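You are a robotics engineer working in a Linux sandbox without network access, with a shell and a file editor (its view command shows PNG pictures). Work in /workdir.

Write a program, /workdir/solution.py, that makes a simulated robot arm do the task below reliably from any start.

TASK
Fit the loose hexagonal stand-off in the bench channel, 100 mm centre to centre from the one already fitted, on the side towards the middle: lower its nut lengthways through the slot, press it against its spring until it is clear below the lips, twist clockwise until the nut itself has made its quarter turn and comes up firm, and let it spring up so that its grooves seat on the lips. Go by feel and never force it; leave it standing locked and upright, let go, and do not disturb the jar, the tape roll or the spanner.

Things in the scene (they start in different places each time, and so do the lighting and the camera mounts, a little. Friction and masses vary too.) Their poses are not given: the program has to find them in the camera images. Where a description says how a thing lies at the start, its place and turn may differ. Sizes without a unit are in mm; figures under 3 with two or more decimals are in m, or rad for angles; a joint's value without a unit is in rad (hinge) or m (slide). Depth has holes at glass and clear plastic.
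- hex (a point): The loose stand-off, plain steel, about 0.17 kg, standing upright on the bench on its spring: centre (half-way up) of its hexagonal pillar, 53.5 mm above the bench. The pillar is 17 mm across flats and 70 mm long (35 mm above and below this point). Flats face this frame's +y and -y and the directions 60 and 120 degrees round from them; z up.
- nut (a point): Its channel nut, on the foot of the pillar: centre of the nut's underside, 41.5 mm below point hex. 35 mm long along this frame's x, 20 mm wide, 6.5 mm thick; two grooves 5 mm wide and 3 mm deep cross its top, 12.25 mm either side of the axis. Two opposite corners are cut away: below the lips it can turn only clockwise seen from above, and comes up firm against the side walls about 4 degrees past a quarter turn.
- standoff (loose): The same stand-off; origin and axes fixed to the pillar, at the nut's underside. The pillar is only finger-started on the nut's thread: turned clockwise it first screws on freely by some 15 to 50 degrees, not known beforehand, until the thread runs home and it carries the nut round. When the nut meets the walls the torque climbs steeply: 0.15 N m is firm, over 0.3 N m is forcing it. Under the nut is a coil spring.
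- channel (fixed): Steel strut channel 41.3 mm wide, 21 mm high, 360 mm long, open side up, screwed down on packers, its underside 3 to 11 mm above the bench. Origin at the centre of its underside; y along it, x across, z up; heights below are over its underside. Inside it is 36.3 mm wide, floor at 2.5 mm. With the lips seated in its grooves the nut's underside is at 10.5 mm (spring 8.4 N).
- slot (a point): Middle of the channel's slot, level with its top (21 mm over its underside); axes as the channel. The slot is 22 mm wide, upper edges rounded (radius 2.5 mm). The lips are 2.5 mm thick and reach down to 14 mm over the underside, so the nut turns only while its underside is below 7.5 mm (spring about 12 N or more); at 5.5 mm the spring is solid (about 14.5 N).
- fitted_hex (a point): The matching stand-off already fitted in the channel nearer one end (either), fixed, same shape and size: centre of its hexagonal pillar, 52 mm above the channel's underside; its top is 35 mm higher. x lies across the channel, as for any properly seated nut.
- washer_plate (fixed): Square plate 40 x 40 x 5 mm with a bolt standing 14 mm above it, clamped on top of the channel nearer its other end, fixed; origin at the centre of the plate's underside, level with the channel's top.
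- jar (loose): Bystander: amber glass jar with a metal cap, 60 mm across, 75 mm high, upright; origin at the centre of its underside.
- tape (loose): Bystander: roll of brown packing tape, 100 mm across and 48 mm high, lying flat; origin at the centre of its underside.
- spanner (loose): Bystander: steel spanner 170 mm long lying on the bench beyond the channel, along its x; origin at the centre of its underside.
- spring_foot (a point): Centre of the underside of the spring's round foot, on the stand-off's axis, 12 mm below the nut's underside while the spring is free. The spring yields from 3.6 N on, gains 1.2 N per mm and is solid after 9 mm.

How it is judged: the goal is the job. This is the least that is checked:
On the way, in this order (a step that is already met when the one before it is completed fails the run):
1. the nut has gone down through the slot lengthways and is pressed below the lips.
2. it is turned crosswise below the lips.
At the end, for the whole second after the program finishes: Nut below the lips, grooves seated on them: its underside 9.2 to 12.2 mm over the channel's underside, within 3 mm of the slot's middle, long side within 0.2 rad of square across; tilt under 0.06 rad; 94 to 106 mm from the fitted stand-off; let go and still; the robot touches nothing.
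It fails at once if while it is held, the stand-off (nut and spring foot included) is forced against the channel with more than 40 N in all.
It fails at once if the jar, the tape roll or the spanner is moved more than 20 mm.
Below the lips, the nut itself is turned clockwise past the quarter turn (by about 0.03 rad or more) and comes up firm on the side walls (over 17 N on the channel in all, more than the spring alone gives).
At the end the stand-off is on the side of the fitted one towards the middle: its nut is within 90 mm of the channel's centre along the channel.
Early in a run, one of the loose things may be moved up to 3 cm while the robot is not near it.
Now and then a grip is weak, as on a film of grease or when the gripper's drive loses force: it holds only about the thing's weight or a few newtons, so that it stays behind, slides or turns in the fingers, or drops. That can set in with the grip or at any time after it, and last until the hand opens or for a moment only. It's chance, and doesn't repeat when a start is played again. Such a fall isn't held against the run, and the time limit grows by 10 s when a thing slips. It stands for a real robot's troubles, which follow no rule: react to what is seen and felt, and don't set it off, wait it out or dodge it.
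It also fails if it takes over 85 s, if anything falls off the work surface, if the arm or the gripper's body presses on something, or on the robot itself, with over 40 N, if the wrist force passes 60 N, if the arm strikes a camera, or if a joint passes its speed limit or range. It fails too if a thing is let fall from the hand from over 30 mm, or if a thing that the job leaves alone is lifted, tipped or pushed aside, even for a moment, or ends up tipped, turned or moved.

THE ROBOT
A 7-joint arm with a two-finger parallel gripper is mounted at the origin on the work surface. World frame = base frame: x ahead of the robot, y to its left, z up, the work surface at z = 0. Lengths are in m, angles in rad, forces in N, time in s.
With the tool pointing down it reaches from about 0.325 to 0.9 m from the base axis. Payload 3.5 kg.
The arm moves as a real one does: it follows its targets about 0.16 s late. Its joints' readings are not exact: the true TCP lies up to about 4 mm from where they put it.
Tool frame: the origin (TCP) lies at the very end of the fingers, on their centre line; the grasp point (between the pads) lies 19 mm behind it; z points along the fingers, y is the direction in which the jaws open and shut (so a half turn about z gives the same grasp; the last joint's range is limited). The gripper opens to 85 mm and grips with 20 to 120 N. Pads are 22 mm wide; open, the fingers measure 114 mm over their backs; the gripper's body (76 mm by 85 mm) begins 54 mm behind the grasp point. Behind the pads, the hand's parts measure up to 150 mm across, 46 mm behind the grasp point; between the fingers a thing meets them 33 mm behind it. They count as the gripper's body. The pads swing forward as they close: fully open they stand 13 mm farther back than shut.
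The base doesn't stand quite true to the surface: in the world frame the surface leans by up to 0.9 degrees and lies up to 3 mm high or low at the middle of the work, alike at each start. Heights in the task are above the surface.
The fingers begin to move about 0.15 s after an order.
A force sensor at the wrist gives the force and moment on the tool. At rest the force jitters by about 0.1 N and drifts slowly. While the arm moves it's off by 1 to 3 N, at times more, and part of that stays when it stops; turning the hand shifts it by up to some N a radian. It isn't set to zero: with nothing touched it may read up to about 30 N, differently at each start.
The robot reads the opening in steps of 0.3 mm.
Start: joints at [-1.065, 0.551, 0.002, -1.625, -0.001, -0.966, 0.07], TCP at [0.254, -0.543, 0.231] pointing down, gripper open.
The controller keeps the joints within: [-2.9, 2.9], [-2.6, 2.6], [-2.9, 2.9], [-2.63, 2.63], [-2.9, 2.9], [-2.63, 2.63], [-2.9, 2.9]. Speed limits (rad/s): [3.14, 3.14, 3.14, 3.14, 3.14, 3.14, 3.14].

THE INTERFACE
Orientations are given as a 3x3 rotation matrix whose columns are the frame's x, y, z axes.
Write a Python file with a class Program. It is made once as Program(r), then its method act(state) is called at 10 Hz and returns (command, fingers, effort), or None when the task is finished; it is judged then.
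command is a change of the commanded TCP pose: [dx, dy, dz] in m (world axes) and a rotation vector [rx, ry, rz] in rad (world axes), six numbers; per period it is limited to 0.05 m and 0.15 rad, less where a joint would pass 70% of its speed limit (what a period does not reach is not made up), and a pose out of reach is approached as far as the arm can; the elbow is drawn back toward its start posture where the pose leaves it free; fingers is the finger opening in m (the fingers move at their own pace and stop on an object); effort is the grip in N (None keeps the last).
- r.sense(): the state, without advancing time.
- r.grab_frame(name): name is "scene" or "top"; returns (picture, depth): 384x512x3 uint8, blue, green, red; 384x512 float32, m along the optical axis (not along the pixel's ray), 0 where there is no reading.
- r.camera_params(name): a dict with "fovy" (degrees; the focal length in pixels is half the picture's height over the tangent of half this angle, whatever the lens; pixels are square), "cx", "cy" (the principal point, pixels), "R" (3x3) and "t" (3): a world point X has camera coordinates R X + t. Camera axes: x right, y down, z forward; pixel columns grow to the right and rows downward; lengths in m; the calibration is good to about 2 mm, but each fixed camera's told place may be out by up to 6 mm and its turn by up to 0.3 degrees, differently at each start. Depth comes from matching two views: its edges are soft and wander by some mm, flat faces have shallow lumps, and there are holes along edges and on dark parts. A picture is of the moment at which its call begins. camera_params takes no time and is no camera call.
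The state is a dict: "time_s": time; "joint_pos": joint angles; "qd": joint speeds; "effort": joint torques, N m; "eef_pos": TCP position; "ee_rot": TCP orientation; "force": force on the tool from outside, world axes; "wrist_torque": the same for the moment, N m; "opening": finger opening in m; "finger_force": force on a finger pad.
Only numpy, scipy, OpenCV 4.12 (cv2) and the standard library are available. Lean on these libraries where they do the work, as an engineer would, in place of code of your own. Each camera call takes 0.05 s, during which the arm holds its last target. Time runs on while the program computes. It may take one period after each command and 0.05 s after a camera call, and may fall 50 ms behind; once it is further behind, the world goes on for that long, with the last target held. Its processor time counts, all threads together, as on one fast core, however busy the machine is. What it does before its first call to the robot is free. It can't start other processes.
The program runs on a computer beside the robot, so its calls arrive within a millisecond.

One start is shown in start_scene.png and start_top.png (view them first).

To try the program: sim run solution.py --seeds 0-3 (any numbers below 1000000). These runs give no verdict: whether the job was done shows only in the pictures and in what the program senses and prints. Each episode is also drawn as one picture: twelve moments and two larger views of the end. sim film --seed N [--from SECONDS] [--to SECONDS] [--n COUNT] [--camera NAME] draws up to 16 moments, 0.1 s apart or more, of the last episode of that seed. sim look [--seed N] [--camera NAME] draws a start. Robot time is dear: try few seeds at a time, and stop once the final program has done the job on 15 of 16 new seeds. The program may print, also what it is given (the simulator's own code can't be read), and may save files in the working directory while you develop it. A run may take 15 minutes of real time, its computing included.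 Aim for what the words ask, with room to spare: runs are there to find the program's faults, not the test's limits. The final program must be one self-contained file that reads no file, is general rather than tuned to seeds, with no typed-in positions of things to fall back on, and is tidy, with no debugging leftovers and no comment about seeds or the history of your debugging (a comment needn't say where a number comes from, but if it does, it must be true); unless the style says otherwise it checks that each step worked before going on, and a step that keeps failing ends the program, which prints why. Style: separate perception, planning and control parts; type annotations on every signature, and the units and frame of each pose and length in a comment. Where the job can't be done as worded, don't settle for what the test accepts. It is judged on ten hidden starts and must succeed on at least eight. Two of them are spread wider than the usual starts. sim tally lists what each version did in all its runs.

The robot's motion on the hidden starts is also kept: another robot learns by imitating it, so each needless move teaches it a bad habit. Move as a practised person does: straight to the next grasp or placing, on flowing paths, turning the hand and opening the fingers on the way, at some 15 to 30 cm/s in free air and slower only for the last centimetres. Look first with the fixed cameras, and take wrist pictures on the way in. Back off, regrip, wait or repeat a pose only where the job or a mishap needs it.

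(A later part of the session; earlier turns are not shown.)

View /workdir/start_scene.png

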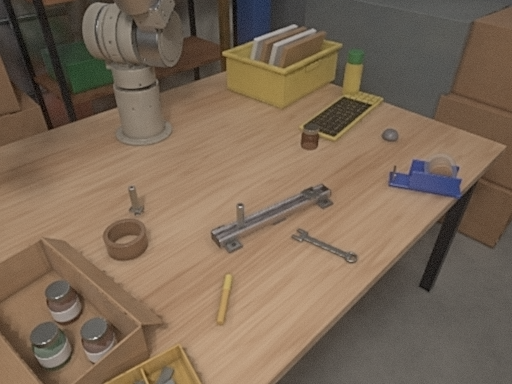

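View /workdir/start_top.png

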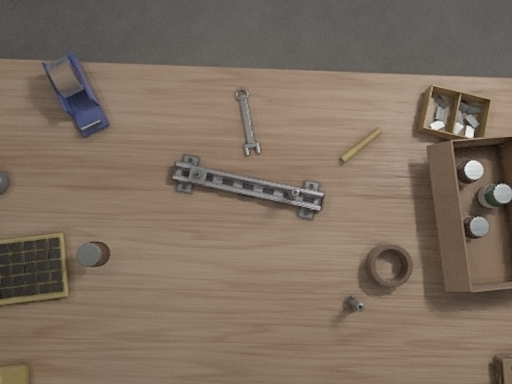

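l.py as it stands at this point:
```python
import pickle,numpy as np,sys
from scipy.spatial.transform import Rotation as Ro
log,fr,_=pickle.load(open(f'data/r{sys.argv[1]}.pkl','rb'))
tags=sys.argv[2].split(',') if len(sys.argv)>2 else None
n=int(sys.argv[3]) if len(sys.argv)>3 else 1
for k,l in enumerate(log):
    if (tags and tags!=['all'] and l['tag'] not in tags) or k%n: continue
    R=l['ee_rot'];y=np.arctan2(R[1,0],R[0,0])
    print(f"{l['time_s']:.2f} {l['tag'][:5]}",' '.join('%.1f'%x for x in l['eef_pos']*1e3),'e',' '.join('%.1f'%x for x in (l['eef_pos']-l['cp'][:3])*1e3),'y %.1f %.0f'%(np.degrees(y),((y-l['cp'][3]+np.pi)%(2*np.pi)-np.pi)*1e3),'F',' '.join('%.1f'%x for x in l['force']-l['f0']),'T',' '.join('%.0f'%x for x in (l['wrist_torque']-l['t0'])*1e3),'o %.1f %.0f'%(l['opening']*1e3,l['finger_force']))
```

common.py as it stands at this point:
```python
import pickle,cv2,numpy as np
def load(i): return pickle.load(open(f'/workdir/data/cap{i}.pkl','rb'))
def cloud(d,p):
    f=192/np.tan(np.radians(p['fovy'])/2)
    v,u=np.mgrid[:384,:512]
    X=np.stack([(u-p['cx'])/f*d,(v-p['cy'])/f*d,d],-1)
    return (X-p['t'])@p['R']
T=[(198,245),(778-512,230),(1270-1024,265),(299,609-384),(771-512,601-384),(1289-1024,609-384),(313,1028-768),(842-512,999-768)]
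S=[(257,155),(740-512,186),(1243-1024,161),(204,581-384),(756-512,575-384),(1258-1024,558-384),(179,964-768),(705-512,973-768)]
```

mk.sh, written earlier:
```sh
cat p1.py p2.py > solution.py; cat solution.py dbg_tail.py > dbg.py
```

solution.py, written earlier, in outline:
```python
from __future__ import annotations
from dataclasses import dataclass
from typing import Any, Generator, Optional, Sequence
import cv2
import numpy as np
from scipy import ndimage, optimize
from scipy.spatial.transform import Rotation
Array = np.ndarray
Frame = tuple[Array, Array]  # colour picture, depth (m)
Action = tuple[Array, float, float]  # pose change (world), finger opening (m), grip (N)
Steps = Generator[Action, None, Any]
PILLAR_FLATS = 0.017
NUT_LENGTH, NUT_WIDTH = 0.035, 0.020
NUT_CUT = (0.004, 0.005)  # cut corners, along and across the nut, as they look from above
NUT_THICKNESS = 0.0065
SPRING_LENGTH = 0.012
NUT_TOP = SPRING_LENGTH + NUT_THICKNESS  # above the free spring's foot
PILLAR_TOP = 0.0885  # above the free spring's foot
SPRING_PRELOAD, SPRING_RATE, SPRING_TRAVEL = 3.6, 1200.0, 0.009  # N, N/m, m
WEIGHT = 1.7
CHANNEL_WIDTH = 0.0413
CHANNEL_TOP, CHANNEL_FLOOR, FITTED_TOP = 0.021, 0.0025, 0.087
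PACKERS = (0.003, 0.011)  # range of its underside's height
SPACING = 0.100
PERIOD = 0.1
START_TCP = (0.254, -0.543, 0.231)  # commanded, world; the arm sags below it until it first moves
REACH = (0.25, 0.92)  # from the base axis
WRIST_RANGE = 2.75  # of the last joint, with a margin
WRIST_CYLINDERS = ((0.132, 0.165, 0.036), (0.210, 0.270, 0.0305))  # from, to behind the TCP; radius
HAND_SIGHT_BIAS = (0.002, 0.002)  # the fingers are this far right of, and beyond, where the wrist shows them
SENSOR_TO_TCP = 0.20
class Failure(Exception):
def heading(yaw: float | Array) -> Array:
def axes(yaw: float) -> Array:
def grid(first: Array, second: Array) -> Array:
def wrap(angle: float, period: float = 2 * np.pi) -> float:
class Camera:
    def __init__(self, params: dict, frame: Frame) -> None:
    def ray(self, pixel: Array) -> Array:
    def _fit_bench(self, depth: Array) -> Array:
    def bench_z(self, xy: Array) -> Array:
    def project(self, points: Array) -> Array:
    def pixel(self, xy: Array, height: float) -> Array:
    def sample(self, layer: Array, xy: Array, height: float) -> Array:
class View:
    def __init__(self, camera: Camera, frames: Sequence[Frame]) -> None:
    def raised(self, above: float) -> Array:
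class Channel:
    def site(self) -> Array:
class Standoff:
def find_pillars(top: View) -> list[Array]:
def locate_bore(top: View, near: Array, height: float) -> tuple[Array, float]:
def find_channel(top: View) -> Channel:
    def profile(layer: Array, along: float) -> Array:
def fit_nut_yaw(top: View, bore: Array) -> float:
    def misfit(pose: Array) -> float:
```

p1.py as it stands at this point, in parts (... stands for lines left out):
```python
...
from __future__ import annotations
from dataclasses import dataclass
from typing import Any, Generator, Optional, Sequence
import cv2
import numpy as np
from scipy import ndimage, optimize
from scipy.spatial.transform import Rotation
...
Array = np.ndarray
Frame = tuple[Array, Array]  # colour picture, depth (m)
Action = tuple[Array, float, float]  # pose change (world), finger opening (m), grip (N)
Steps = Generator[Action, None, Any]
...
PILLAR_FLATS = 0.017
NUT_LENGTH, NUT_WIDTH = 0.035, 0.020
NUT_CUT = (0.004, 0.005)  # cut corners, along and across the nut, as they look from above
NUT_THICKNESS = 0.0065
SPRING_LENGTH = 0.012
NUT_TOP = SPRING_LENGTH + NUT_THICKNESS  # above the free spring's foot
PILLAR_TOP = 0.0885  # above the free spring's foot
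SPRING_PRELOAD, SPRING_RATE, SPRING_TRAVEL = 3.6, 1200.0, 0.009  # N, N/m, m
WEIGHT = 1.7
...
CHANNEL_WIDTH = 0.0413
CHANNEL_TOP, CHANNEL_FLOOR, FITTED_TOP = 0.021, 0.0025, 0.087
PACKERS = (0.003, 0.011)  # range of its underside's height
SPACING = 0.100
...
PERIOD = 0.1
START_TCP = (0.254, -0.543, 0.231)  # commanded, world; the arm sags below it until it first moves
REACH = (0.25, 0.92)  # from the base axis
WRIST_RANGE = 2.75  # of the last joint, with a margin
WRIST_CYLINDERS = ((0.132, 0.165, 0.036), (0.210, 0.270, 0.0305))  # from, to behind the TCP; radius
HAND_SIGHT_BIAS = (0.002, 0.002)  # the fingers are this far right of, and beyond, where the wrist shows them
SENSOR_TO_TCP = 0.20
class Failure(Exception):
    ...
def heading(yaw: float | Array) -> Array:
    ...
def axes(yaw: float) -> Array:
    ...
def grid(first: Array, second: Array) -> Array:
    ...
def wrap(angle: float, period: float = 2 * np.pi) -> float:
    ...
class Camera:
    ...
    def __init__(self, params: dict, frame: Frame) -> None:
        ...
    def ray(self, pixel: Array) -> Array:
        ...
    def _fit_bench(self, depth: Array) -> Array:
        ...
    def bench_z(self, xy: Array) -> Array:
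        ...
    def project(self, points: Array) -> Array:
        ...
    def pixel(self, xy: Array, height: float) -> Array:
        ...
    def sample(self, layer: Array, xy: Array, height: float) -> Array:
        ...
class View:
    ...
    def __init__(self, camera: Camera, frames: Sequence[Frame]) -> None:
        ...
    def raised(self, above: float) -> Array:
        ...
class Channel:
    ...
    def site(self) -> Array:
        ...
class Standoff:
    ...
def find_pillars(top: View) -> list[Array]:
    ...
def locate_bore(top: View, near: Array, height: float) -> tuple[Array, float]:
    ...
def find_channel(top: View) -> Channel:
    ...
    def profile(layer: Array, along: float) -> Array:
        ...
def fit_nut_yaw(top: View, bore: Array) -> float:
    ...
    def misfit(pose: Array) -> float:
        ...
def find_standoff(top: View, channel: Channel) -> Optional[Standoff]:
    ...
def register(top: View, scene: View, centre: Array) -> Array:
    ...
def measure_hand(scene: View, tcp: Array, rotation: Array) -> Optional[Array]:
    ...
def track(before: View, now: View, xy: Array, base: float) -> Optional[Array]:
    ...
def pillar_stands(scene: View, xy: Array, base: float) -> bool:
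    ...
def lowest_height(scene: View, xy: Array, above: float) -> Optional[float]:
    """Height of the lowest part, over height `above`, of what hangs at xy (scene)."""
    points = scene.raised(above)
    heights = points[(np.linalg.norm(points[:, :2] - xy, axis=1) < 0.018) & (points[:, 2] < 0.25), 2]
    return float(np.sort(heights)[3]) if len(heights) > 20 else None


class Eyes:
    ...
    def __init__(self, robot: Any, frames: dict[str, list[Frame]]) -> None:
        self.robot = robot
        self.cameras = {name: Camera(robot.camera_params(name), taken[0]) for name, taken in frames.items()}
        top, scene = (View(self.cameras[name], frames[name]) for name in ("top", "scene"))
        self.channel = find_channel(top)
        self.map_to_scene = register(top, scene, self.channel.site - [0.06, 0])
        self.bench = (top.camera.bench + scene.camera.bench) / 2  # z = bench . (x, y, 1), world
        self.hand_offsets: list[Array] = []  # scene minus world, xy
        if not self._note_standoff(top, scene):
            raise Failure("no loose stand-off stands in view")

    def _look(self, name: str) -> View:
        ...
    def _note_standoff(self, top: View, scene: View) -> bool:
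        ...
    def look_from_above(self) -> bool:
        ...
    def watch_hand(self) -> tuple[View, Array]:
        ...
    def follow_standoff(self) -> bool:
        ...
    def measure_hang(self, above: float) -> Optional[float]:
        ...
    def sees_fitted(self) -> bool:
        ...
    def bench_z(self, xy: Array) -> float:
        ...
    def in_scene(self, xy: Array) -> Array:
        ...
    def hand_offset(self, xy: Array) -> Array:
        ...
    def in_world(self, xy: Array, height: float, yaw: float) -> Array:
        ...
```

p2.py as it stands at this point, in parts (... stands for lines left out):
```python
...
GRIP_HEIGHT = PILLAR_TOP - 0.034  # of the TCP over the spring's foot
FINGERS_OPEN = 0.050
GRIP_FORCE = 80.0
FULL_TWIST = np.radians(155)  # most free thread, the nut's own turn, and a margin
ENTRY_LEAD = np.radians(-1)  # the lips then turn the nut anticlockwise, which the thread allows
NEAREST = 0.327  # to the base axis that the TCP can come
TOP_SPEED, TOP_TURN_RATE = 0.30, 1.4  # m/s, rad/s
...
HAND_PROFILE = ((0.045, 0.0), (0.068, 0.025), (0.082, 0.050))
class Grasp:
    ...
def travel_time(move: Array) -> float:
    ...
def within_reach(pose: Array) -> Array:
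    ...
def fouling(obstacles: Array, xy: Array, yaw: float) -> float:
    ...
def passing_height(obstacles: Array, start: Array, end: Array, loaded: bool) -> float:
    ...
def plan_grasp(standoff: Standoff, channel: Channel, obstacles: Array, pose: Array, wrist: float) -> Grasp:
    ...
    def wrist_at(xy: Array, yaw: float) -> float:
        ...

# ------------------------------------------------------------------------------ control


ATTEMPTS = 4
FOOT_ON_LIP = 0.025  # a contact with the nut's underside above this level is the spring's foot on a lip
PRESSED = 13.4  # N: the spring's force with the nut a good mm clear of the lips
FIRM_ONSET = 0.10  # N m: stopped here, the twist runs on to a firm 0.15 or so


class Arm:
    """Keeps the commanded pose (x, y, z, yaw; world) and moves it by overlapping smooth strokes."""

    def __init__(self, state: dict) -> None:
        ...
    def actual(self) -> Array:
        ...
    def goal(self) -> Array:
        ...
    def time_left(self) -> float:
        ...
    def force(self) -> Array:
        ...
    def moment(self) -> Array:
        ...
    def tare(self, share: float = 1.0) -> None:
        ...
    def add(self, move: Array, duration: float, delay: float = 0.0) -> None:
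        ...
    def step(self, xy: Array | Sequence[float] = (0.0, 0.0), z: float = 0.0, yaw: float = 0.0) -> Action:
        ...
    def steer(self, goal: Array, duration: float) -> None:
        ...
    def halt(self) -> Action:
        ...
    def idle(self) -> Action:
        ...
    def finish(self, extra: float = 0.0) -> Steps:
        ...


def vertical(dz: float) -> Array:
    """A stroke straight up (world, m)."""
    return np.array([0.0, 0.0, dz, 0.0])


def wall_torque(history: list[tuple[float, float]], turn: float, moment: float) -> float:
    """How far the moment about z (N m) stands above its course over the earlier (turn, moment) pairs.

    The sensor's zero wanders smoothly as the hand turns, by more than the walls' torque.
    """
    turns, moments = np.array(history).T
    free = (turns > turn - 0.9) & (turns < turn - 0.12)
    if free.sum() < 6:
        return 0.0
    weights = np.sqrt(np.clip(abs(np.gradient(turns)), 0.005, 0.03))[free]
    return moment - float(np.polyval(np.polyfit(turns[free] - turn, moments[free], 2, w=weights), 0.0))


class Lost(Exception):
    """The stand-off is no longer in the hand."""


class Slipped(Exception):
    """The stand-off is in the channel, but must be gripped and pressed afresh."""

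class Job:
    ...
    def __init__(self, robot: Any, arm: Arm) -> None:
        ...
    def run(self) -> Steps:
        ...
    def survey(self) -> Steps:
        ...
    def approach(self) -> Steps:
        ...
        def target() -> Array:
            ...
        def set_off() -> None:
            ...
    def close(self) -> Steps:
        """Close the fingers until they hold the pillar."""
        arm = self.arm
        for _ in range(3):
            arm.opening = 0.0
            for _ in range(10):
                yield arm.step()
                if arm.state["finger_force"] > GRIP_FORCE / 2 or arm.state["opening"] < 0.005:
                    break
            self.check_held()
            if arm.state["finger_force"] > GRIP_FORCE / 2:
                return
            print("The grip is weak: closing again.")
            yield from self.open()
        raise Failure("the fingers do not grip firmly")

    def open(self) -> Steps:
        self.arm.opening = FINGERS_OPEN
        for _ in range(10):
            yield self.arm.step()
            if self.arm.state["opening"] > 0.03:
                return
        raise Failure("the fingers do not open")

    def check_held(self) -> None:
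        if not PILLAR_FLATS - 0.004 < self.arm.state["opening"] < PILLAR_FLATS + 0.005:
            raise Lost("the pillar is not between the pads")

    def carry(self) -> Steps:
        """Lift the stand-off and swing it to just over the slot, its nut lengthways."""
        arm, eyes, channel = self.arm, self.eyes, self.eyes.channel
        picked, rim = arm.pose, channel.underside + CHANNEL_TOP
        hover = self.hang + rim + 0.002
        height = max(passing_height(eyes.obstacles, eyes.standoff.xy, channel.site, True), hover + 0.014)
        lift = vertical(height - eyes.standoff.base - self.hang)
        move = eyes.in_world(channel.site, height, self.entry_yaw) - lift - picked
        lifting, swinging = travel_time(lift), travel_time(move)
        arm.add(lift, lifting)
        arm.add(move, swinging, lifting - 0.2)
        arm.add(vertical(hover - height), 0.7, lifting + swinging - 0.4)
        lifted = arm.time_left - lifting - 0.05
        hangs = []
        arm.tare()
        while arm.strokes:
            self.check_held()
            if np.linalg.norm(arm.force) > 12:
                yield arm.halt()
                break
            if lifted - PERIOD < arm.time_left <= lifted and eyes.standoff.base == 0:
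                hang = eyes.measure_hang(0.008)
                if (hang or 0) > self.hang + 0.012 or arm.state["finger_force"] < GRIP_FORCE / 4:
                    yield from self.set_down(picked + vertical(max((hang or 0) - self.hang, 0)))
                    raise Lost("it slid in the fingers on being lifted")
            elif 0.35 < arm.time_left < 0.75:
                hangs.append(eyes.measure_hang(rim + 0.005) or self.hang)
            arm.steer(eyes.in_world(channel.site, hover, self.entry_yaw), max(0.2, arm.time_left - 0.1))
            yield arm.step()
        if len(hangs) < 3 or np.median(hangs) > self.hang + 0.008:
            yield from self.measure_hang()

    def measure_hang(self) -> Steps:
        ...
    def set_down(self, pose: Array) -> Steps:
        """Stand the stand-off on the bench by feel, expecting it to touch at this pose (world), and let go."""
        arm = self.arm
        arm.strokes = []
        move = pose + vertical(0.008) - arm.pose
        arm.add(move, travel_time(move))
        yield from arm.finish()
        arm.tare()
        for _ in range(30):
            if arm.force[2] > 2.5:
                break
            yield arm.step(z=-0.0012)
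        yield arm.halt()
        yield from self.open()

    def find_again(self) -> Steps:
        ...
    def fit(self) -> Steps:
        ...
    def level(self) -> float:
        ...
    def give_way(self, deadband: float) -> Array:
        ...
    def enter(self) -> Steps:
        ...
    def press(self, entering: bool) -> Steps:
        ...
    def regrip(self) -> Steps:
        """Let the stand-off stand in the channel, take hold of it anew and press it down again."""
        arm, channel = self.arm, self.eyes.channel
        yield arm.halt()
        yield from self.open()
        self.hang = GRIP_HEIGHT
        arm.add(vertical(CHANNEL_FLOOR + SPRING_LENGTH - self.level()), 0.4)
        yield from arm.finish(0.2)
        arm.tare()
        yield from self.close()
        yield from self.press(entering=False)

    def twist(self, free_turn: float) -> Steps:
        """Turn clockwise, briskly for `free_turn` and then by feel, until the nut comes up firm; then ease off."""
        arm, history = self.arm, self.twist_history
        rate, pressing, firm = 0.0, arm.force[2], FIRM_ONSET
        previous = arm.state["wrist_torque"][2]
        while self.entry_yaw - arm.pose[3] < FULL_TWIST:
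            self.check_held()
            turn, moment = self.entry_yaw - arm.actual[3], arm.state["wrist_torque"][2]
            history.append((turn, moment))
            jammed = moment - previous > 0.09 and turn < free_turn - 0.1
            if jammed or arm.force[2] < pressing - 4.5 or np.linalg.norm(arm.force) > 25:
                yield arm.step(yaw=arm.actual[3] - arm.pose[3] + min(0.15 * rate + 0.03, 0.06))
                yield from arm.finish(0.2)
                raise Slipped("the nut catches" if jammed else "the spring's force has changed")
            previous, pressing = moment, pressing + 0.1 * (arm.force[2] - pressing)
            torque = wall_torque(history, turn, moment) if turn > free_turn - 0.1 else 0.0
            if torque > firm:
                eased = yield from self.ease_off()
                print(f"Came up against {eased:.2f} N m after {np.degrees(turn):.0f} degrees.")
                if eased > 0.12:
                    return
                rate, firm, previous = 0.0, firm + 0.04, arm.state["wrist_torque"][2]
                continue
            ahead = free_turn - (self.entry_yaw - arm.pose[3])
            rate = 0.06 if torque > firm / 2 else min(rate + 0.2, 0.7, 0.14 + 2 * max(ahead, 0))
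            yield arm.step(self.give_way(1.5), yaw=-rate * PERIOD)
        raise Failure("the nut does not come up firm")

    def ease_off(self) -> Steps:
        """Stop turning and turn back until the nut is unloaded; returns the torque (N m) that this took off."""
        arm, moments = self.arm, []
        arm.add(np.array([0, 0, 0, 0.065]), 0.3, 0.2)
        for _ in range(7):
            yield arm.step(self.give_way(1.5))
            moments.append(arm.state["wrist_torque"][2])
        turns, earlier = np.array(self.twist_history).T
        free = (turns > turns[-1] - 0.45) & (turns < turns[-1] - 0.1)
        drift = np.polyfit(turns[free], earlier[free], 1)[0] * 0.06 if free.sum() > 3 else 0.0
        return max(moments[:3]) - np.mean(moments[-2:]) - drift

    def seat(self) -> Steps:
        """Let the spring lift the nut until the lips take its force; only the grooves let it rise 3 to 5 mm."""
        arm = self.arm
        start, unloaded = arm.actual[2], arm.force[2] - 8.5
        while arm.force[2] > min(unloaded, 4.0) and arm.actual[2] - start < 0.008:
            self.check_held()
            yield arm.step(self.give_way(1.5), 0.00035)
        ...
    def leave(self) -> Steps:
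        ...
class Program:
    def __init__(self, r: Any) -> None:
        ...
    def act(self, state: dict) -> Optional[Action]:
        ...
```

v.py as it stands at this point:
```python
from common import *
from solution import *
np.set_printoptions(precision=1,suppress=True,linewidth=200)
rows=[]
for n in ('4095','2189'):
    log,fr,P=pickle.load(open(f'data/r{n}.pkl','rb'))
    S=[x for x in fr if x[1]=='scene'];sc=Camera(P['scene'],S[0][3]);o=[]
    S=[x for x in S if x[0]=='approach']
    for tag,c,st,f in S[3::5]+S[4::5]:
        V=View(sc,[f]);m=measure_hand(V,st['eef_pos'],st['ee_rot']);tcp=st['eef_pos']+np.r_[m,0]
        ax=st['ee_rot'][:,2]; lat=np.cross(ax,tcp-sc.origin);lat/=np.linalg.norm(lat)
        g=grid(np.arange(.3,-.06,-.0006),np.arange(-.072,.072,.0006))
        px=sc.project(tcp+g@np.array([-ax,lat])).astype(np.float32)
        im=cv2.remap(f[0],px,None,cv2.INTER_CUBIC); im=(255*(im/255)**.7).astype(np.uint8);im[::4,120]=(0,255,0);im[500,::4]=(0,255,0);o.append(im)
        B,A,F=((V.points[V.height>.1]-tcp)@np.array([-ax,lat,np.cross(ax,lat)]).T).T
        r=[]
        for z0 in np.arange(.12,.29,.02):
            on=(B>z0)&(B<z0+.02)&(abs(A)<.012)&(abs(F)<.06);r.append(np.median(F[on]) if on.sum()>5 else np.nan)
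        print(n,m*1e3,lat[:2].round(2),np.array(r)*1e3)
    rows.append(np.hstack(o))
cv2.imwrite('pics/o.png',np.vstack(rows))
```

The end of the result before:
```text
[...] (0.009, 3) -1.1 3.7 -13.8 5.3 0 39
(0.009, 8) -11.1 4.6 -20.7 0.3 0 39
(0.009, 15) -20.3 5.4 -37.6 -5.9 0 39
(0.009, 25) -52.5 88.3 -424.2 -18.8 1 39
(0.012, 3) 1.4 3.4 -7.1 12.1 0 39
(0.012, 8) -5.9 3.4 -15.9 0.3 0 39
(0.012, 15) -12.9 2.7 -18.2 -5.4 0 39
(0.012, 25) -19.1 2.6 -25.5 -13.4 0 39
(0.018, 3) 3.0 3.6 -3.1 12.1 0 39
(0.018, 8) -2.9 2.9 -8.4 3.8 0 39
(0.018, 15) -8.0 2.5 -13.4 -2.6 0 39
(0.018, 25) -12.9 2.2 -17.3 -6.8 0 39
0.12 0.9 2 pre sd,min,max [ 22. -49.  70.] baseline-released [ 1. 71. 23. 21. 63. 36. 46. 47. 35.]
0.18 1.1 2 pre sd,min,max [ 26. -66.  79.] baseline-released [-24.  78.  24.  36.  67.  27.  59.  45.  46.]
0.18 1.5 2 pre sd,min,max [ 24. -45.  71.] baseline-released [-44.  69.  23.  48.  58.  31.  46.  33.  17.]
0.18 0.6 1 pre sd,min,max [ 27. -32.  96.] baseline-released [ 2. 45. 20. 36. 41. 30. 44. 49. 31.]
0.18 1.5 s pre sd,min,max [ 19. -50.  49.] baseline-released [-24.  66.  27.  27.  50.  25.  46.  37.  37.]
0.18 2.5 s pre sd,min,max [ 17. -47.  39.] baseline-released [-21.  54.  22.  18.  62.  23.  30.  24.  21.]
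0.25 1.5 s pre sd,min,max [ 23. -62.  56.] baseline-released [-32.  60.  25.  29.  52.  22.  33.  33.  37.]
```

```bash
cd /workdir; cat > ed.py <<'E'
def sub(f,*pairs):
    s=open(f).read()
    for a,b in pairs:
        assert s.count(a)==1,(s.count(a),a)
        s=s.replace(a,b)
    open(f,'w').write(s)
def between(f,a,b,new):
    s=open(f).read();i=s.index(a);j=s.index(b,i);open(f,'w').write(s[:i]+new+s[j:])
E
python3 - <<'E'
from ed import *
sub('p1.py',("    return float(np.sort(heights)[3]) if len(heights) > 20 else None","    return float(np.sort(heights)[15]) - 0.008 if len(heights) > 25 else None  # the very lowest points are noisy"),
("        self.map_to_scene = register(top, scene, self.channel.site - [0.06, 0])\n",""),
('''            raise Failure("no loose stand-off stands in view")
''','''            raise Failure("no loose stand-off stands in view")
        self.map_to_scene = register(top, scene, (self.standoff.xy + self.channel.site) / 2)
'''))
between('p2.py','def wall_torque','class Lost','''def torque_course(history: list[tuple[float, float]], turn: float) -> Array:
    """Value (N m) and slope (N m/rad) at `turn` of the moment about z that is read with the nut turning freely.

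    The sensor's zero swings like a sine as the hand turns, by more than the walls' torque;
    `history` holds the (turn, moment) pairs so far, of which the last few may be wall contact.
    """
    turns, moments = np.array(history).T
    free = turns < turn - 0.18
    weights = np.sqrt(np.clip(abs(np.gradient(turns)), 0.005, 0.03))[free]
    back = turns[free] - turn
    design = np.c_[np.ones(len(back)), np.sin(back), np.cos(back) - 1]
    return np.linalg.lstsq(design * weights[:, None], moments[free] * weights, rcond=None)[0][:2]


''')
between('p2.py','    def twist(','    def seat(','''    def twist(self, free_turn: float) -> Steps:
        """Turn clockwise, briskly for `free_turn` and then by feel, until the nut comes up firm; then ease off."""
        arm, history = self.arm, self.twist_history
        rate, firm, pressing, previous = 0.0, FIRM_ONSET, arm.force[2], arm.state["wrist_torque"][2]
        while self.entry_yaw - arm.pose[3] < FULL_TWIST:
            self.check_held()
            turn, moment = self.entry_yaw - arm.actual[3], arm.state["wrist_torque"][2]
            lead = arm.actual[3] - arm.pose[3]  # of the command over the hand
            feeling = turn > free_turn - 0.1
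            slipping = arm.force[2] < pressing - 3 or not self.grip_firm()
            if slipping or (moment - previous > 0.09 and not feeling) or np.linalg.norm(arm.force) > 25:
                yield arm.step(yaw=lead + 0.03)
                raise Slipped("the grip has given way" if slipping else "the nut catches")
            history.append((turn, moment))
            previous, pressing = moment, pressing + 0.1 * (arm.force[2] - pressing)
            unloaded, drift = torque_course(history, turn) if feeling else (moment, 0.0)
            if moment - unloaded > firm:
                torque = yield from self.ease_off(drift)
                print(f"Came up against {torque:.2f} N m after {np.degrees(turn):.0f} degrees.")
                if torque > FIRM:
                    return
                rate, firm, previous = 0.0, firm + 0.03, arm.state["wrist_torque"][2]
                continue
            ahead = free_turn - (self.entry_yaw - arm.pose[3])
            rate = min(rate + 0.2, 0.7, 0.13 + 2 * max(ahead, 0))
            advance = rate * PERIOD if moment - unloaded < firm / 2 else min(0.016 - lead, 0.006)
            yield arm.step(self.give_way(1.5), yaw=-advance)
        raise Slipped("the wrist has no turn left")

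    def ease_off(self, drift: float) -> Steps:
        """Stop, and turn back until the nut is unloaded; returns the torque (N m) that this took off.

        `drift` is the slope of the sensor's zero, N m per rad of clockwise turn.
        """
        arm, torques = self.arm, []
        arm.add(np.array([0, 0, 0, 0.07]), 0.3, PERIOD)
        for _ in range(6):
            yield arm.step(self.give_way(1.5))
            torques.append(arm.state["wrist_torque"][2] + drift * arm.actual[3])
        return max(torques) - np.mean(torques[-2:])

''')
sub('p2.py',("FIRM_ONSET = 0.10  # N m: stopped here, the twist runs on to a firm 0.15 or so","FIRM_ONSET = 0.09  # N m over the drag: stopped here, the twist runs on to 0.15 or a little more\nFIRM = 0.13  # N m: the least that counts as firm, given the sensor's noise"),
('''                if arm.state["finger_force"] > GRIP_FORCE / 2 or''','''                if self.grip_firm() or'''),
('''            if arm.state["finger_force"] > GRIP_FORCE / 2:
''','''            if self.grip_firm():
'''),
('''arm.state["finger_force"] < GRIP_FORCE / 4:''','''not self.grip_firm():'''),
('''                    yield from self.set_down(picked + vertical(max((hang or 0) - self.hang, 0)))
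                    raise Lost("it slid in the fingers on being lifted")''','''                    yield from self.set_down(picked + vertical(max((hang or 0) - self.hang, 0)))
                    raise Lost("the grip gave way on lifting")'''),
('''    def check_held(''','''    def grip_firm(self) -> bool:
        return self.arm.state["finger_force"] > 0.87 * GRIP_FORCE

    def check_held('''),
('''        arm, channel = self.arm, self.eyes.channel
        yield arm.halt()
        yield from self.open()
''','''        arm = self.arm
        yield arm.halt()
        yield from self.open()
        if self.entry_yaw - arm.pose[3] > FULL_TWIST - 0.05:
            arm.add(np.array([0, 0, 0, np.pi / 3]), 1.2)  # on to the next pair of flats
'''))
s=open('dbg_tail.py').read()
s=s.replace("'hangs',","'ff',min([round(l['finger_force']) for l in s.log if l['tag'] in('carry','press','twist','seat')]+[99]),'hangs',")
open('dbg_tail.py','w').write(s)
E
cat > inj.py <<'E'

# fault injection (development only)
_D=Program
class Program(_D):
    def __init__(s,r):
        _D.__init__(s,r); s.n={}; s.loose=False; s.done=False
    def act(s,st):
        t=s.tag(); s.n[t]=s.n.get(t,0)+1
        if not s.done and t==FAULT[0] and s.n[t]>=FAULT[1]:
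            s.done=True; print('INJECT',FAULT,st['time_s'])
            if FAULT[2]=='loose': s.loose=True
            else:
                e=s.job.eyes; s.off=FAULT[2]
                e.channel.fitted=e.channel.fitted+axes(e.channel.yaw)[1]*FAULT[2][0]*1e-3; s.job.entry_yaw+=np.radians(FAULT[2][1])
        a=_D.act(s,st)
        if a is not None and s.loose:
            if a[1]>.02: s.loose=False
            else: a=(a[0],FAULT[3],a[2])
        return a
E
cat > inj.sh <<'E'
sh mk.sh; (cat dbg.py; echo "FAULT=$2"; cat inj.py) > i_$1.py; sim run i_$1.py --seeds $1 | grep -v "^1 run"
E
sh inj.sh 20 "('twist',8,'loose',.0185)"; sh inj.sh 21 "('carry',12,(3.5,0))"; sh inj.sh 22 "('carry',12,(-1,7))";  sh inj.sh 23 "('carry',10,'loose',.019)"
```

```text
seed 20: ran (31.42 s, 0.17 s of it while the program computed)
  peaks (forces smoothed over 0.04 s; joint_speed as a share of its limit): {'wrist_N': 17.76, 'joint_speed': 0.28}
  printed:
    INJECT ('twist', 8, 'loose', 0.0185) 11.625
    Gripping afresh: the grip has given way.
    Came up against 0.19 N m after 127 degrees.
    The nut rose 4.9 mm.
    The stand-off is fitted.
    t end 28.2
    RESULT spacing/across [100.8  -0.4] q 0.89 pillar-tcp(pad,jaw),jawdir: pressed [-1.7  0.2] [ 0.04 -1.  ] seated [-0.1 -0.1] [-1.    0.07]
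    log 3411 q7 -0.43..1.66 ff 0 hangs [1, 2, 2, 5, 4] pressed [(6.5, 13.9), (5.9, 12.1)]
seed 20 drawn, picture: /workdir/pics/film_25_20.png
seed 21: ran (25.36 s, 0.31 s of it while the program computed)
  peaks (forces smoothed over 0.04 s; joint_speed as a share of its limit): {'wrist_N': 13.03, 'joint_speed': 0.34}
  printed:
    INJECT ('carry', 12, (3.5, 0)) 6.8583
    Met a lip, +9 mm across from the axis.
    Came up against 0.18 N m after 121 degrees.
    The nut rose 4.4 mm.
    The stand-off is fitted.
    t end 22.2
    RESULT spacing/across [99.7 -3.8] q 0.87 pillar-tcp(pad,jaw),jawdir: pressed [-1.3 -1.3] [ 0.25 -0.97] seated [0.6 1.6] [-0.97  0.23]
    log 0505 q7 -0.06..1.94 ff 78 hangs [2, 0, 6, 5, 6] pressed [(21.9, 11.3), (7.6, 13.4)]
seed 21 drawn, picture: /workdir/pics/film_26_21.png
seed 22: ran (27.31 s, 0.16 s of it while the program computed)
  peaks (forces smoothed over 0.04 s; joint_speed as a share of its limit): {'wrist_N': 13.0, 'joint_speed': 0.21}
  printed:
    INJECT ('carry', 12, (-1, 7)) 6.0083
    Came up against 0.13 N m after 129 degrees.
    Came up against 0.18 N m after 132 degrees.
    The nut rose 3.9 mm.
    The stand-off is fitted.
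    t end 24.1
    RESULT spacing/across [104.1   0.8] q 0.93 pillar-tcp(pad,jaw),jawdir: pressed [-2.   3.2] [ 0.66 -0.75] seated [3.5 2.1] [-1.   -0.04]
    log 1905 q7 -0.77..1.81 ff 78 hangs [-4, -1, -2, 2, -2] pressed [(6.0, 13.5)]
seed 22 drawn, picture: /workdir/pics/film_27_22.png
seed 23: ran (30.82 s, 0.17 s of it while the program computed)
  peaks (forces smoothed over 0.04 s; joint_speed as a share of its limit): {'wrist_N': 17.35, 'joint_speed': 0.32}
  printed:
    INJECT ('carry', 10, 'loose', 0.019) 5.775
    Gripping afresh: the spring's force does not build up.
    Came up against 0.19 N m after 135 degrees.
    The nut rose 4.7 mm.
    The stand-off is fitted.
    t end 27.6
    RESULT spacing/across [99.6 -0.1] q 0.87 pillar-tcp(pad,jaw),jawdir: pressed [-0.2 -1.1] [ 0.27 -0.96] seated [-0.  2.] [-0.9   0.43]
    log 6340 q7 -0.85..1.97 ff 0 hangs [-6, 0, -1, 1, 13] pressed [(6.2, 11.9)]
seed 23 drawn, picture: /workdir/pics/film_28_23.png
```

```bash
cd /workdir; python3 l.py 6340 carry,press,open,regrip,close 2| awk '{print $1,$2,$3,$4,$5,$16,$(NF-1),$NF}' | head -60 | tr '\n' ';'; cat > v.py <<'E'
from common import *
from solution import *
import sys
np.set_printoptions(precision=1,suppress=True,linewidth=200)
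rows=[]
for n in sys.argv[1:]:
    log,fr,P=pickle.load(open(f'data/r{n}.pkl','rb'))
    Tf=[x[3] for x in fr if x[1]=='top'];S=[x for x in fr if x[1]=='scene']
    tc=Camera(P['top'],Tf[0]);sc=Camera(P['scene'],S[0][3]);top=View(tc,Tf[:2]);scn=View(sc,[S[0][3],S[1][3]])
    ch=find_channel(top);so=find_standoff(top,ch);M=register(top,scn,(so.xy+ch.site)/2);o=[]
    print(n,tc.bench*1e3,sc.bench*1e3,(M@np.r_[ch.site,1]-ch.site)*1e3,M[1,0]*1e3,[ (m*1e3).round(1).tolist() for m in [measure_hand(View(sc,[x[3]]),x[2]['eef_pos'],x[2]['ee_rot']) for x in S[2:]] if m is not None])
    for k,(xy,h) in enumerate(((so.xy,PILLAR_TOP),(ch.fitted,ch.underside+FITTED_TOP))):
        p=M@np.r_[xy,1]; Q=np.r_[p,sc.bench_z(p)]
        lat=np.cross(Q-sc.origin,[0,0,1.]);lat/=np.linalg.norm(lat)
        g=grid(np.arange(.11,-.01,-.0003),np.arange(-.03,.03,.00025))
        px=sc.project(Q+g@np.array([[0,0,1],lat])).astype(np.float32)
        im=cv2.remap(scn.image,px,None,cv2.INTER_CUBIC).clip(0,255).astype(np.uint8)
        im[::4,120]=(0,255,0);im[int((.11-h)/.0003),::4]=(0,255,0);cv2.putText(im,n,(5,15),0,.5,(255,255,255));o.append(im)
    rows.append(np.vstack(o))
cv2.imwrite('pics/o.png',np.hstack(rows))
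E
python3 v.py 1905 8541 2189 8970 3411 0505 6340 0443
```

View /workdir/pics/o.png

```text
4.38 close 496.2 -71.3 56.0 -1.7 50.1 0;4.58 close 497.0 -71.5 54.9 -1.3 29.4 0;4.78 carry 497.3 -71.6 54.9 -0.5 15.8 78;4.97 carry 495.7 -71.4 61.2 -4.5 15.8 78;5.17 carry 497.2 -71.8 80.8 -4.2 15.8 78;5.38 carry 509.4 -67.7 94.9 -3.8 15.8 78;5.62 carry 539.7 -55.2 96.9 -5.0 15.8 78;5.92 carry 573.2 -41.1 95.1 -3.2 15.8 78;6.22 carry 579.6 -38.9 91.1 -2.5 19.0 0;6.42 carry 580.7 -39.2 86.8 -1.8 19.0 0;6.62 press 580.3 -38.1 82.6 -0.1 19.0 0;6.83 press 580.4 -38.3 79.8 -0.0 19.0 0;7.03 press 580.3 -38.3 76.7 -0.1 19.0 0;7.22 press 580.3 -38.3 73.7 -0.1 19.0 0;7.42 press 580.2 -38.3 71.1 -0.2 19.0 0;7.62 press 580.3 -38.3 69.7 0.1 19.0 0;7.83 press 580.3 -38.3 68.3 -0.0 19.0 0;8.03 press 580.3 -38.3 66.9 -0.1 19.0 0;8.22 press 580.3 -38.3 65.5 -0.1 19.0 0;8.43 press 580.3 -38.3 64.1 0.1 19.0 0;8.62 press 580.3 -38.3 62.7 0.0 19.0 0;8.82 press 580.3 -38.3 61.3 -0.3 19.0 0;9.03 press 580.3 -38.3 59.9 -0.2 19.0 0;9.22 press 580.3 -38.3 58.5 -0.3 19.0 0;9.43 press 580.3 -38.3 57.1 -0.2 19.0 0;9.62 press 580.3 -38.3 55.7 -0.1 19.0 0;9.82 press 580.3 -38.3 54.3 -0.1 19.0 0;10.03 press 580.3 -38.3 52.9 -0.2 19.0 0;10.22 press 580.3 -38.3 51.5 0.0 19.0 0;10.43 open 580.2 -38.3 50.1 -0.3 19.0 0;10.62 open 580.2 -38.2 50.3 -0.4 25.1 0;10.82 regri 580.3 -38.3 50.9 -0.7 49.8 0;11.03 regri 579.6 -38.3 54.5 -0.3 50.1 0;11.22 regri 580.4 -38.2 60.7 0.0 50.1 0;11.43 close 580.1 -38.3 61.4 -0.2 50.1 0;11.62 close 580.1 -38.4 61.4 -0.3 29.4 0;11.82 press 580.3 -38.6 61.6 1.6 15.8 78;12.03 press 580.3 -38.5 61.6 1.7 15.8 78;12.22 press 580.4 -38.5 60.7 2.9 15.8 78;12.43 press 580.4 -38.5 59.7 4.0 15.8 78;12.62 press 580.4 -38.5 58.8 4.8 15.8 78;12.82 press 580.4 -38.5 58.0 5.6 15.8 78;13.03 press 580.4 -38.5 57.3 6.5 15.8 78;13.22 press 580.4 -38.5 56.6 7.4 15.8 78;13.43 press 580.4 -38.5 55.9 8.2 15.8 79;13.62 press 580.4 -38.5 55.2 8.8 15.8 79;13.82 press 580.4 -38.5 54.5 9.7 15.8 79;14.03 press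 580.4 -38.5 53.8 10.7 15.8 79;14.22 press 580.4 -38.5 53.2 11.4 15.8 79;26.43 open 581.7 -38.3 57.1 4.0 15.8 78;26.62 open 580.2 -37.9 57.2 -0.4 21.9 0;1905 [-1.8  7.4  0.8] [-5.6  5.8  0.5] [-6.8  9.1] 4.7311545349657536 [[-6.0, 4.0], [-5.1, 5.3], [-4.4, 5.0], [-4.1, 4.9], [-4.1, 5.0], [-3.7, 4.8], [-3.9, 5.0], [-3.6, 4.9], [-2.5, 3.6], [-3.0, 4.4], [-2.3, 4.6], [-2.5, 4.1], [-2.6, 4.3], [-2.4, 4.0]]
8541 [0.5 6.5 5.7] [0.6 4.1 0.7] [-4.9  0.3] 0.7603333215229213 [[-1.5, 0.6], [0.8, -1.0], [0.4, -0.8], [0.7, -1.0], [0.7, -1.1], [0.5, -0.9], [0.5, -0.9], [0.3, -0.8], [1.5, -2.6], [1.1, -2.3], [1.5, -2.8], [1.4, -2.7], [1.8, -3.2], [1.6, -2.1]]
2189 [-6.5  8.8  5.3] [-2.6  9.1 -4.7] [-4.9  6. ] -4.181991796940565 [[-6.1, 1.2], [-3.8, 2.8], [-2.6, 3.8], [-3.3, 5.4], [-2.7, 5.5], [-2.3, 5.9], [-2.1, 5.7], [-2.2, 5.9], [-1.8, 3.6], [-1.7, 2.7], [-1.9, 3.0], [-1.2, 2.2], [-1.3, 3.1], [-1.1, 2.9]]
8970 [-6.6  8.6  3.8] [-0.8  5.9  0.6] [ 8.2 -3. ] 2.5705955922603607 [[2.0, -1.2], [3.6, -1.0], [3.4, -0.9], [4.1, -0.9], [4.0, -1.5], [4.3, -1.1], [4.2, -1.7], [4.1, -1.7], [4.0, -1.3], [4.8, -1.5], [4.5, -1.3], [4.6, -1.5], [4.7, -1.6], [4.7, -1.7]]
3411 [-6.   1.4  9.7] [-0.9  3.4  1.2] [3.7 2. ] -2.5016246363520622 [[2.5, -2.7], [3.1, -3.1], [3.5, -3.0], [3.2, -2.8], [3.2, -2.9], [3.7, -3.3], [4.2, -3.7], [4.2, -3.7], [4.6, -4.5], [4.5, -4.6], [4.5, -4.6], [4.4, -4.6], [5.1, -5.3], [4.8, -5.1]]
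0505 [-0.9 10.5 10.7] [-1.5  7.9  8.4] [-4.6 -4.7] 2.6585960295051336 [[3.2, -3.0], [3.4, -2.6], [3.7, -3.0], [3.8, -3.2], [3.5, -2.9], [3.6, -3.1], [3.7, -2.4], [3.8, -2.6], [3.7, -3.4], [3.3, -3.0], [3.4, -3.1], [3.2, -2.9], [4.8, -4.7], [4.3, -4.2]]
6340 [-2.6  5.9  2. ] [-2.6  6.   0.5] [-3.6 11. ] 3.8726397324353456 [[-2.7, 2.8], [-2.1, 3.2], [-1.5, 2.9], [-0.6, 2.9], [-1.2, 2.8], [-1.0, 3.3], [-1.0, 2.7], [-1.5, 2.4], [-0.4, 2.3], [-0.4, 1.7], [-0.7, 2.0], [-0.6, 1.9], [-1.3, 2.6], [-0.9, 2.2]]
0443 [-2.7  2.6  3.5] [-3.2  8.4 -0.1] [ 6.1 11.3] 0.22694274957757443 [[3.5, 4.0], [4.7, 2.5], [4.7, 2.4], [4.7, 3.0], [4.9, 2.8], [4.6, 3.0], [4.6, 3.0], [4.4, 3.1], [5.6, 1.6], [5.3, 1.8], [5.6, 1.5], [5.3, 1.7], [5.5, 1.6], [5.8, 1.3]]
```

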